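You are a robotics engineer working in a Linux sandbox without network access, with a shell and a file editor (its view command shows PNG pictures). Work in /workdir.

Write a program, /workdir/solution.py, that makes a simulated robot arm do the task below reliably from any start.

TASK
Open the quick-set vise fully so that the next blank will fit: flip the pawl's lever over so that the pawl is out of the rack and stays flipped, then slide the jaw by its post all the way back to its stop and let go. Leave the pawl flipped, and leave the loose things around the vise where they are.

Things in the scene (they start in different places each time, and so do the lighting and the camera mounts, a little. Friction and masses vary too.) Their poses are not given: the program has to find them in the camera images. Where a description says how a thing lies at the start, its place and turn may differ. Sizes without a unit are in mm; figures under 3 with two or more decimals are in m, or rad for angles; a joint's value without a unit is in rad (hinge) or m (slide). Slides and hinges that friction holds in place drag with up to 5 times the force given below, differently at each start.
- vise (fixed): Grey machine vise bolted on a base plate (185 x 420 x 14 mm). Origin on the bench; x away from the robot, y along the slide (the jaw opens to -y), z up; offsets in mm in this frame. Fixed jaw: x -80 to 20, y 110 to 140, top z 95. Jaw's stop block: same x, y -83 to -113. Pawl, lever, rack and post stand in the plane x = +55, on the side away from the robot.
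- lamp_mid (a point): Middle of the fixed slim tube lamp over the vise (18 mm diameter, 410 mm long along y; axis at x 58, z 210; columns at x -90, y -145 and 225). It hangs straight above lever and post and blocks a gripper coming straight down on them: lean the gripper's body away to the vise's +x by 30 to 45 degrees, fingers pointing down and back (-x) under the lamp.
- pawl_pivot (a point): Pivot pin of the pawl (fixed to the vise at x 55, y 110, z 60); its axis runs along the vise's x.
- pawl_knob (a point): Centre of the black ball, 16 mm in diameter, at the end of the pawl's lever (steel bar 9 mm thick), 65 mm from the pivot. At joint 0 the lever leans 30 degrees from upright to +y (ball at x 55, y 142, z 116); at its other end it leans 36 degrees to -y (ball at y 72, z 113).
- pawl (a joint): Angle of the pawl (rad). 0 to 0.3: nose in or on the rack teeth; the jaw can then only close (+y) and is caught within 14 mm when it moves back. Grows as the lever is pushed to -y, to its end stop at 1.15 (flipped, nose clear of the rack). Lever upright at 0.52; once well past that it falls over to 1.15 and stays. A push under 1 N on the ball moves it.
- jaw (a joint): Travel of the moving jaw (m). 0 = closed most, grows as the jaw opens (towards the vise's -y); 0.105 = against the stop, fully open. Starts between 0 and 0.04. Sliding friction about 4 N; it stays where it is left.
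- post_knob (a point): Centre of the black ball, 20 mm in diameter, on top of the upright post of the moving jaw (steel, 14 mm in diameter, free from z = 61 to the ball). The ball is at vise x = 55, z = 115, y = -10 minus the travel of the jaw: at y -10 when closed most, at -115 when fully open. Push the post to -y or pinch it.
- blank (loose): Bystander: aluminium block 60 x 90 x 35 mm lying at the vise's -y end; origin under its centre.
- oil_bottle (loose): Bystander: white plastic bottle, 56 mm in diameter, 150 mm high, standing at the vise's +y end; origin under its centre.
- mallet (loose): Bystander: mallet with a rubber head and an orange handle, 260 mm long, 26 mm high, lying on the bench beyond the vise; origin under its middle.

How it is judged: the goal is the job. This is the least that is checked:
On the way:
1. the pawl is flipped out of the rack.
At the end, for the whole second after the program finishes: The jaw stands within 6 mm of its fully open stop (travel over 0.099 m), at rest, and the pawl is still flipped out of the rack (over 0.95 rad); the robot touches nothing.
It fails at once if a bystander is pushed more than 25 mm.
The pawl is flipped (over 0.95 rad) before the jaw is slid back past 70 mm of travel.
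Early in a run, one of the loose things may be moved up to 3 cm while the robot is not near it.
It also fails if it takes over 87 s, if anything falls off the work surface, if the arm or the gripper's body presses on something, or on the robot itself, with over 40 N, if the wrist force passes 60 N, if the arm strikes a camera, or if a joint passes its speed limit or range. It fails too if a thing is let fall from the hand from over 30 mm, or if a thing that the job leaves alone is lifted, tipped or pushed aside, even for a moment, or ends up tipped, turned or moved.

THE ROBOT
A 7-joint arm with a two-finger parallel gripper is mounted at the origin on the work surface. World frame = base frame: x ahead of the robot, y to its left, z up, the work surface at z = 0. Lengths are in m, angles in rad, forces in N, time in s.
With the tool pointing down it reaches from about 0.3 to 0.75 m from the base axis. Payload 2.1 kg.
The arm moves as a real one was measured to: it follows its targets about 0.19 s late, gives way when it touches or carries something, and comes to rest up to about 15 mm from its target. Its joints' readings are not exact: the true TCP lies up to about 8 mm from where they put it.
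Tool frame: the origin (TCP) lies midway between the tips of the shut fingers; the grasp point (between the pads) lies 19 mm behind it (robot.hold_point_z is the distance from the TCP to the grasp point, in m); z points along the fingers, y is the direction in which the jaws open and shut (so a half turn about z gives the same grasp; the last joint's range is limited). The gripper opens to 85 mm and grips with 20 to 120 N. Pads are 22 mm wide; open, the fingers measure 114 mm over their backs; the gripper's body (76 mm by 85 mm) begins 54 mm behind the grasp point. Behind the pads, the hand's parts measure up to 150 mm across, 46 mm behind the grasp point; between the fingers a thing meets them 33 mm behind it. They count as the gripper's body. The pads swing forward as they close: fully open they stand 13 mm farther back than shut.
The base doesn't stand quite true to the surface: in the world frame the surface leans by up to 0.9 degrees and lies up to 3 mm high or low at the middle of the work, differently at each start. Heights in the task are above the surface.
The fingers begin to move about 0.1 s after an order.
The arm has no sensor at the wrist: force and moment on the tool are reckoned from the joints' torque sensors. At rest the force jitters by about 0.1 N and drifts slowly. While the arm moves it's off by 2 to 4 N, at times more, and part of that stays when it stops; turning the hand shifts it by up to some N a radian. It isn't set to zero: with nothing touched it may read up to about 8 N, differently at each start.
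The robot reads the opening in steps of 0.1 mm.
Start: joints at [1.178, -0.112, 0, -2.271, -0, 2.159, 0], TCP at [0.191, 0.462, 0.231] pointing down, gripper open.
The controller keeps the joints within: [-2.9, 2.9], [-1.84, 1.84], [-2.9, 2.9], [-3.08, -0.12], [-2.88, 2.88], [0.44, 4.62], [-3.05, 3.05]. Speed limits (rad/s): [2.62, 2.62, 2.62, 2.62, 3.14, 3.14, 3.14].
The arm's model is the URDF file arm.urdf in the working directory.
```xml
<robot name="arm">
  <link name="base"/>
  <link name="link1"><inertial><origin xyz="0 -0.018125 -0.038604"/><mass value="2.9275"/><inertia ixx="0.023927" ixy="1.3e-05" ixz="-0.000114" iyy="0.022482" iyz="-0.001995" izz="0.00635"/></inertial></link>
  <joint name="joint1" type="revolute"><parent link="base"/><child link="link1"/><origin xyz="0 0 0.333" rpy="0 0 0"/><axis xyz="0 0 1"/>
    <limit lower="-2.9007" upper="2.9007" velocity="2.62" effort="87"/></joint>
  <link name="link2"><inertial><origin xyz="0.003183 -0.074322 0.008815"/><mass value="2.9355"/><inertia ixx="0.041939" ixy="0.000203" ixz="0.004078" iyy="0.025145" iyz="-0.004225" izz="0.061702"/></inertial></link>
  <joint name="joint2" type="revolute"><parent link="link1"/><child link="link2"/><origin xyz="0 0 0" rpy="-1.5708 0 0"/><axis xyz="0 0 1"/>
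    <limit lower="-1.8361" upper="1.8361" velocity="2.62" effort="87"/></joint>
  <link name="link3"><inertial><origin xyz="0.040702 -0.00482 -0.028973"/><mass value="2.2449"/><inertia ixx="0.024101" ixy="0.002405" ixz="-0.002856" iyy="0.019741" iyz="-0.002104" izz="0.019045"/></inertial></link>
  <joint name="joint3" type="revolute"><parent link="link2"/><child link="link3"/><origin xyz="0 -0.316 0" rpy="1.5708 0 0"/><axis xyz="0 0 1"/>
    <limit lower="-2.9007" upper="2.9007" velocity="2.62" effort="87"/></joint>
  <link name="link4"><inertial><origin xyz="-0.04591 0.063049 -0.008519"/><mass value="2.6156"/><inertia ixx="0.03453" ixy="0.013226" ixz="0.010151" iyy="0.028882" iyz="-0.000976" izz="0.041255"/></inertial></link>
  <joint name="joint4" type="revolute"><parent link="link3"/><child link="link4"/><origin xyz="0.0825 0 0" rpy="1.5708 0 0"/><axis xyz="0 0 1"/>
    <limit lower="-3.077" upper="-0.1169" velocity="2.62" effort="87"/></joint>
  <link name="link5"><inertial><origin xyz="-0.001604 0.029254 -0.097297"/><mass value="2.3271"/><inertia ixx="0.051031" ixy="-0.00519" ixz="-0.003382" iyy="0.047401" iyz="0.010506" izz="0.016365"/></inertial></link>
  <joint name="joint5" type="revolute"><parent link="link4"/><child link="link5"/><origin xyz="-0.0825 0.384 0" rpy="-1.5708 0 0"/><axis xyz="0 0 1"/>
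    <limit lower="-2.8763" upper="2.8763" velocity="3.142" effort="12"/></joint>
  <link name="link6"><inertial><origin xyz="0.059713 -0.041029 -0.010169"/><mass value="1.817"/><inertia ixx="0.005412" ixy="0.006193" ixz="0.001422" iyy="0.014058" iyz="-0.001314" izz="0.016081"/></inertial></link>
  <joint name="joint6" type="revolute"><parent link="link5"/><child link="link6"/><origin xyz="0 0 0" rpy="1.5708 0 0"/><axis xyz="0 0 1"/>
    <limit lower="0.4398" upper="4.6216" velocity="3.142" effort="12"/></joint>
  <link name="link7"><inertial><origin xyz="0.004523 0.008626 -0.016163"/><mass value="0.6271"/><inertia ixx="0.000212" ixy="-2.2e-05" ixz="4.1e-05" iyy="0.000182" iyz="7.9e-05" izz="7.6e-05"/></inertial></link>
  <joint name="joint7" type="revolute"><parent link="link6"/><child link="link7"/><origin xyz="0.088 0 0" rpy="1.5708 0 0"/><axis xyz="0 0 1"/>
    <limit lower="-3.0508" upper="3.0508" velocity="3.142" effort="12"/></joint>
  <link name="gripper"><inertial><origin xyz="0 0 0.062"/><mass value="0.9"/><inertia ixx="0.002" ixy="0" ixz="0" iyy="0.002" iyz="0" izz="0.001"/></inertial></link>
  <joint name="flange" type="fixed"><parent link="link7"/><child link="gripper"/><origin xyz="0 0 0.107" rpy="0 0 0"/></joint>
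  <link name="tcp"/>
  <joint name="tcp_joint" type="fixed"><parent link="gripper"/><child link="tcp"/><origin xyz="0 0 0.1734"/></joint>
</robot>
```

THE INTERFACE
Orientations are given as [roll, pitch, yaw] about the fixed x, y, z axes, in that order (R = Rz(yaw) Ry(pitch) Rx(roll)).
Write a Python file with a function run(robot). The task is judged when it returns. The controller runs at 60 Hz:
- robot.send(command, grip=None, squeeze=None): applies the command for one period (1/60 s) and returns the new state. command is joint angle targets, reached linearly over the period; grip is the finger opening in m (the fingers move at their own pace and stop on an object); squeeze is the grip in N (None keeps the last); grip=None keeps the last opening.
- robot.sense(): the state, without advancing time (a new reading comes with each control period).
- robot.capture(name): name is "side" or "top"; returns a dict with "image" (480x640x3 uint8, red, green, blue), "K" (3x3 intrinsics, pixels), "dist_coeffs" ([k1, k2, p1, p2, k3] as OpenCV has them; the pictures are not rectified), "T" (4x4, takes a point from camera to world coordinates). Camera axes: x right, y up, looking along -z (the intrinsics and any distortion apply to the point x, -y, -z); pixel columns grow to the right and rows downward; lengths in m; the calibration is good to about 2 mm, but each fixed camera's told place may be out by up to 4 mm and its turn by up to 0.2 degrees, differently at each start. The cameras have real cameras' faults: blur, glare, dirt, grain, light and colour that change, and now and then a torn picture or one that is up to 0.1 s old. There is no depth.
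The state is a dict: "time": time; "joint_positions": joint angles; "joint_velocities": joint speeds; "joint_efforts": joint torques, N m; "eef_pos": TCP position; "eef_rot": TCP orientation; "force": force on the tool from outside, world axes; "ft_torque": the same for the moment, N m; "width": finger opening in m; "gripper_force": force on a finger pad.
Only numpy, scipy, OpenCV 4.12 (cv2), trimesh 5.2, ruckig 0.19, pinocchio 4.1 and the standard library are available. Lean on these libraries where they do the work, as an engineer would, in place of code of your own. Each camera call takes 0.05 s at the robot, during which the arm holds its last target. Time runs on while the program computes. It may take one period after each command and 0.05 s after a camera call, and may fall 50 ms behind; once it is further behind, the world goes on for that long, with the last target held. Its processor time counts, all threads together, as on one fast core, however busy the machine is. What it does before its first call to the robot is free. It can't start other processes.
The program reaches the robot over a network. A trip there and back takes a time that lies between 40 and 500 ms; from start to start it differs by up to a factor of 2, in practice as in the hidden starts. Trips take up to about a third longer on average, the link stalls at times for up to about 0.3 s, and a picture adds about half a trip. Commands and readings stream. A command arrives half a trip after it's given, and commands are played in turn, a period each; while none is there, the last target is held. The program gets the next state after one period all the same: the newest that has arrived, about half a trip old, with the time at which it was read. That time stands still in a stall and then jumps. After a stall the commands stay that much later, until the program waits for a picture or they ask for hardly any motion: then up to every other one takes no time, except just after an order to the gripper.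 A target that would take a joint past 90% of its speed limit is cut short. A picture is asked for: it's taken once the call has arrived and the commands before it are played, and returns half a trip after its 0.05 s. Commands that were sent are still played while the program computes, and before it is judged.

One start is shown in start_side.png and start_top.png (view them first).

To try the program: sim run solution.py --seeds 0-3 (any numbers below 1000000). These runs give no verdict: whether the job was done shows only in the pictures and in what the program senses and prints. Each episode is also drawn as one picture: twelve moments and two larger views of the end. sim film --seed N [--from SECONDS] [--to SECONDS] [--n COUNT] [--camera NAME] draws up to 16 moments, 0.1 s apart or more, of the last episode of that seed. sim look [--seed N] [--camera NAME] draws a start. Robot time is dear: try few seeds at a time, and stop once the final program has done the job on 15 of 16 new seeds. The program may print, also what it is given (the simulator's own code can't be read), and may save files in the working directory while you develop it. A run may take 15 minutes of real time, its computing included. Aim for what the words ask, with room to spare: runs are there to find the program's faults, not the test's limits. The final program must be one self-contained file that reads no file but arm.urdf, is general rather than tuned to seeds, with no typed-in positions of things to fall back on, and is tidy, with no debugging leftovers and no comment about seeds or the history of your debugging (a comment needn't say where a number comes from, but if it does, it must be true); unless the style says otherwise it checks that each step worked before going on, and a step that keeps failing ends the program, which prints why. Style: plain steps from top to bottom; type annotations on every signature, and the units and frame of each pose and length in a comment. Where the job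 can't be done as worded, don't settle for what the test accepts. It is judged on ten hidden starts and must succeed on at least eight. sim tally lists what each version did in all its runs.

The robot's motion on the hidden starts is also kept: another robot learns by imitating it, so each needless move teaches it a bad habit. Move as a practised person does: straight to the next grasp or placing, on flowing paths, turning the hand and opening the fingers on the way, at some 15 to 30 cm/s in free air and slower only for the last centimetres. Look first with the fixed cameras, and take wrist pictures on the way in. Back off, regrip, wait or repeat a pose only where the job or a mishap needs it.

View /workdir/start_side.png

View /workdir/start_top.png

```bash
cd /workdir; ls -la; sim --help; sim run --help; sim look --help; sim film --help; nproc; python -c "import sys; print(sys.version)"; pip list 2>/dev/null
```

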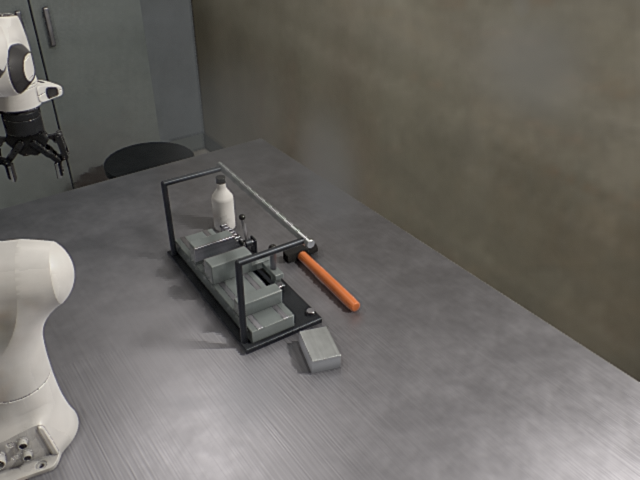

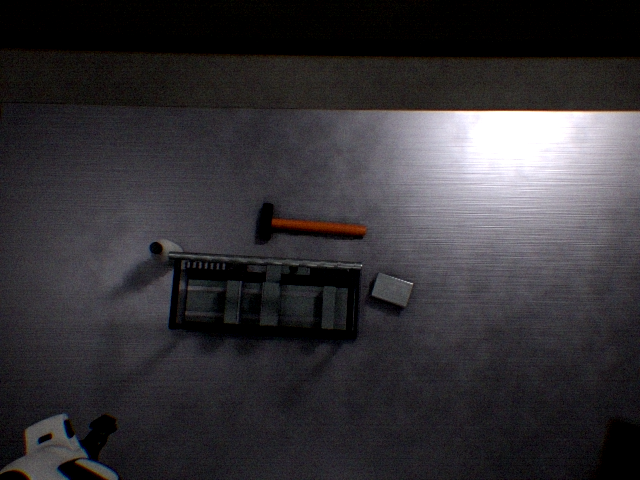

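```text
total 776
drwxr-xr-x  3 agent agent   4096 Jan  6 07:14 .
drwxr-xr-x 23 root  root    4096 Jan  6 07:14 ..
-rw-r--r--  1 agent agent   3548 Jan  1  1970 arm.urdf
drwxr-xr-x  2 agent agent   4096 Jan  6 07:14 pics
-rw-r--r--  1 agent agent 317781 Jan  1  1970 start_side.png
-rw-r--r--  1 agent agent 456346 Jan  1  1970 start_top.png
usage: sim [-h] {run,look,film,tally} ...

positional arguments:
  {run,look,film,tally}

options:
  -h, --help            show this help message and exit
usage: sim run [-h] [--seeds SEEDS] [--film] program

positional arguments:
  program

options:
  -h, --help     show this help message and exit
  --seeds SEEDS
  --film
usage: sim look [-h] [--seed SEED] [--camera CAMERA]

options:
  -h, --help       show this help message and exit
  --seed SEED
  --camera CAMERA
usage: sim film [-h] [--seed SEED] [--from START] [--to STOP] [--n N]
                [--camera CAMERA]

options:
  -h, --help       show this help message and exit
  --seed SEED
  --from START
  --to STOP
  --n N
  --camera CAMERA
4
3.13.15 (main, Aug  5 2026, 12:25:43) [GCC 15.3.0]
```

```bash
cd /workdir; cat arm.urdf | head -3; ls pics; for s in 0 1 2; do sim look --seed $s; done; sim look --seed 0 --camera foo; ls -la pics; sim tally
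```

```text
<robot name="arm">
  <link name="base"/>
  <link name="link1"><inertial><origin xyz="0 -0.018125 -0.038604"/><mass value="2.9275"/><inertia ixx="0.023927" ixy="1.3e-05" ixz="-0.000114" iyy="0.022482" iyz="-0.001995" izz="0.00635"/></inertial></link>
picture: /workdir/pics/look_1.png
picture: /workdir/pics/look_2.png
picture: /workdir/pics/look_3.png
total 980
drwxr-xr-x 2 agent agent   4096 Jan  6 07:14 .
drwxr-xr-x 3 agent agent   4096 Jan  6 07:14 ..
-rw-r--r-- 1 agent agent 335807 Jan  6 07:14 look_1.png
-rw-r--r-- 1 agent agent 311974 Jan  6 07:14 look_2.png
-rw-r--r-- 1 agent agent 341187 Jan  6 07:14 look_3.png
no runs yet
refused: cameras: side, top
```

View /workdir/pics/look_1.png

View /workdir/pics/look_2.png

View /workdir/pics/look_3.png

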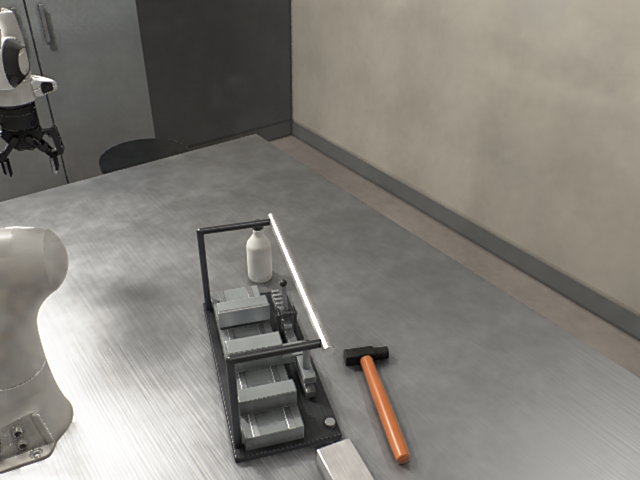

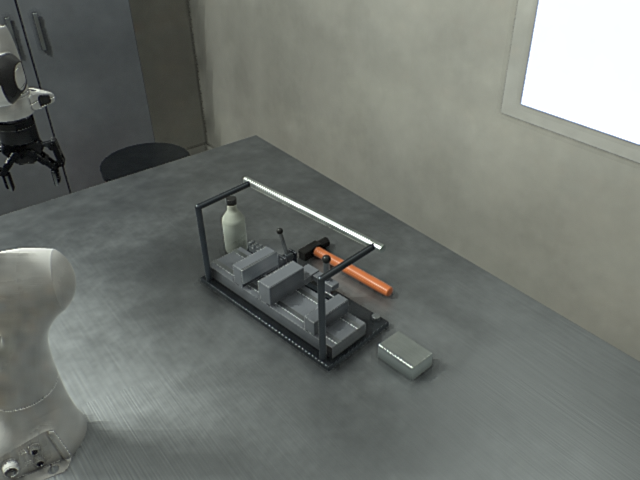

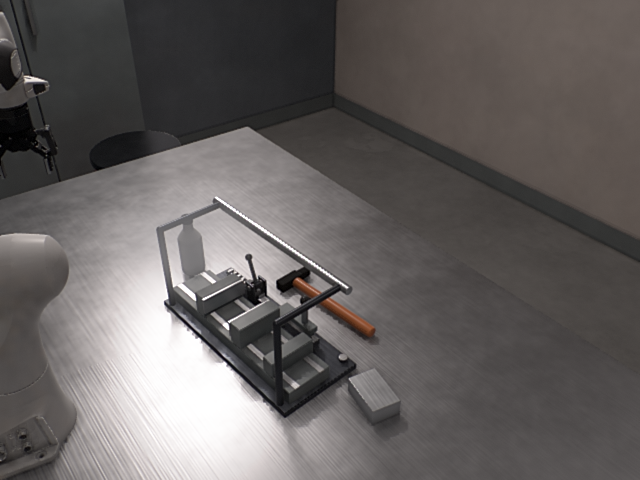

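```bash
cd /workdir; mkdir -p data dev; cat > dev/grab.py <<'E'
import pickle, time, os, numpy as np
def run(robot):
    out={'s0':robot.sense(),'side':[],'top':[]}
    for i in range(3):
        for n in ('side','top'):
            c=robot.capture(n); out[n].append(c)
            print(n, robot.sense()['time'], end='; ')
    k=len([f for f in os.listdir('data') if f.startswith('g')])
    name='data/g_%d.pkl'%int(abs(out['side'][0]['T'][0,3])*1e7)
    pickle.dump(out,open(name,'wb'))
    print(name); print([a for a in dir(robot) if not a.startswith('_')], robot.hold_point_z)
    np.set_printoptions(precision=4,suppress=True)
    for n in ('side','top'): print(out[n][0]['K'],out[n][0]['dist_coeffs'],out[n][0]['T'], list(out[n][0]))
    print(out['s0'])
E
time sim run dev/grab.py --seeds 0-1; ls data pics
```

```text
seed 0: ran (3.64 s)
  peaks (forces smoothed over 0.04 s; joint_speed as a share of its limit): {'wrist_N': 0.05, 'joint_speed': 0.0}
  printed:
    side 0.2667; top 0.6667; side 1.0333; top 1.4417; side 1.8333; top 2.2; data/g_251071.pkl
    ['PlanningError', 'capture', 'hold_point_z', 'send', 'sense'] 0.0187
    [[611.5733   0.     318.54  ]
     [  0.     611.1467 244.5133]
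     [  0.       0.       1.    ]] [0. 0. 0. 0. 0.] [[ 0.8058  0.3236 -0.4959 -0.0251]
     [-0.5921  0.4453 -0.6716 -0.8816]
     [ 0.0035  0.8349  0.5505  0.8549]
     [ 0.      0.      0.      1.    ]] ['image', 'K', 'dist_coeffs', 'T']
    [[600.5   0.  332.1]
     [  0.  600.5 243.9]
     [  0.    0.    1. ]] [0.0734 0.     0.     0.     0.    ] [[-0.0059  0.9911 -0.1329  0.4374]
     [-1.     -0.0068 -0.0059 -0.0202]
     [-0.0068  0.1329  0.9911  1.4557]
     [ 0.      0.      0.      1.    ]] ['image', 'K', 'dist_coeffs', 'T']
    {'time': 0.0, 'joint_positions': array([ 1.1778, -0.1127, -0.    , -2.27  , -0.    ,  2.1593,  0.    ]), 'joint_velocities': array([-0.0012, -0.0003, -0.0015, -0.0003,  0.0006,  0.0013, -0.    ]), 'joint_efforts': array([  0.4977, -27.912 ,   0.3665,  22.9866,   0.8759,   1.9491,
            -0.1846]), 'eef_pos': array([0.1917, 0.4623, 0.2322]), 'eef_rot': array([-3.1416, -0.002 ,  1.1777]), 'force': array([ 1.7404,  1.8337, -2.975 ]), 'ft_torque': array([ 0.2198, -0.4176, -0.1296]), 'gripper_force': 0.0, 'width': 0.08542799999999999}
seed 1: ran (4.63 s)
  peaks (forces smoothed over 0.04 s; joint_speed as a share of its limit): {'wrist_N': 0.05, 'joint_speed': 0.0}
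  printed:
    side 0.3917; top 0.8917; side 1.4; top 1.975; side 2.6083; top 3.1167; data/g_152567.pkl
    ['PlanningError', 'capture', 'hold_point_z', 'send', 'sense'] 0.0187
    [[611.5733   0.     318.54  ]
     [  0.     611.1467 244.5133]
     [  0.       0.       1.    ]] [0. 0. 0. 0. 0.] [[ 0.7938  0.3679 -0.4843 -0.0153]
     [-0.6074  0.4391 -0.662  -0.8588]
     [-0.031   0.8197  0.572   0.883 ]
     [ 0.      0.      0.      1.    ]] ['image', 'K', 'dist_coeffs', 'T']
    [[600.5   0.  332.1]
     [  0.  600.5 243.9]
     [  0.    0.    1. ]] [0.0734 0.     0.     0.     0.    ] [[-0.0204  0.9917 -0.1273  0.4395]
     [-0.9998 -0.0203  0.002   0.0027]
     [-0.0006  0.1273  0.9919  1.4785]
     [ 0.      0.      0.      1.    ]] ['image', 'K', 'dist_coeffs', 'T']
    {'time': 0.0, 'joint_positions': array([ 1.1778, -0.1126, -0.    , -2.27  ,  0.    ,  2.1594, -0.    ]), 'joint_velocities': array([-0.001 ,  0.0002,  0.0009,  0.0006,  0.0004,  0.0005,  0.001 ]), 'joint_efforts': array([  0.3074, -26.586 ,   0.1954,  23.9034,   0.6538,   2.8303,
            -0.1972]), 'eef_pos': array([0.1916, 0.4623, 0.2322]), 'eef_rot': array([-3.1416, -0.002 ,  1.1778]), 'force': array([-0.1445, -2.8257, -0.7962]), 'ft_torque': array([-0.1239,  0.0405, -0.138 ]), 'gripper_force': 0.0, 'width': 0.08542799999999999}
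2 run
data:
g_152567.pkl
g_251071.pkl

pics:
look_1.png
look_2.png
look_3.png

real	0m4.335s
user	0m0.019s
sys	0m0.004s
```

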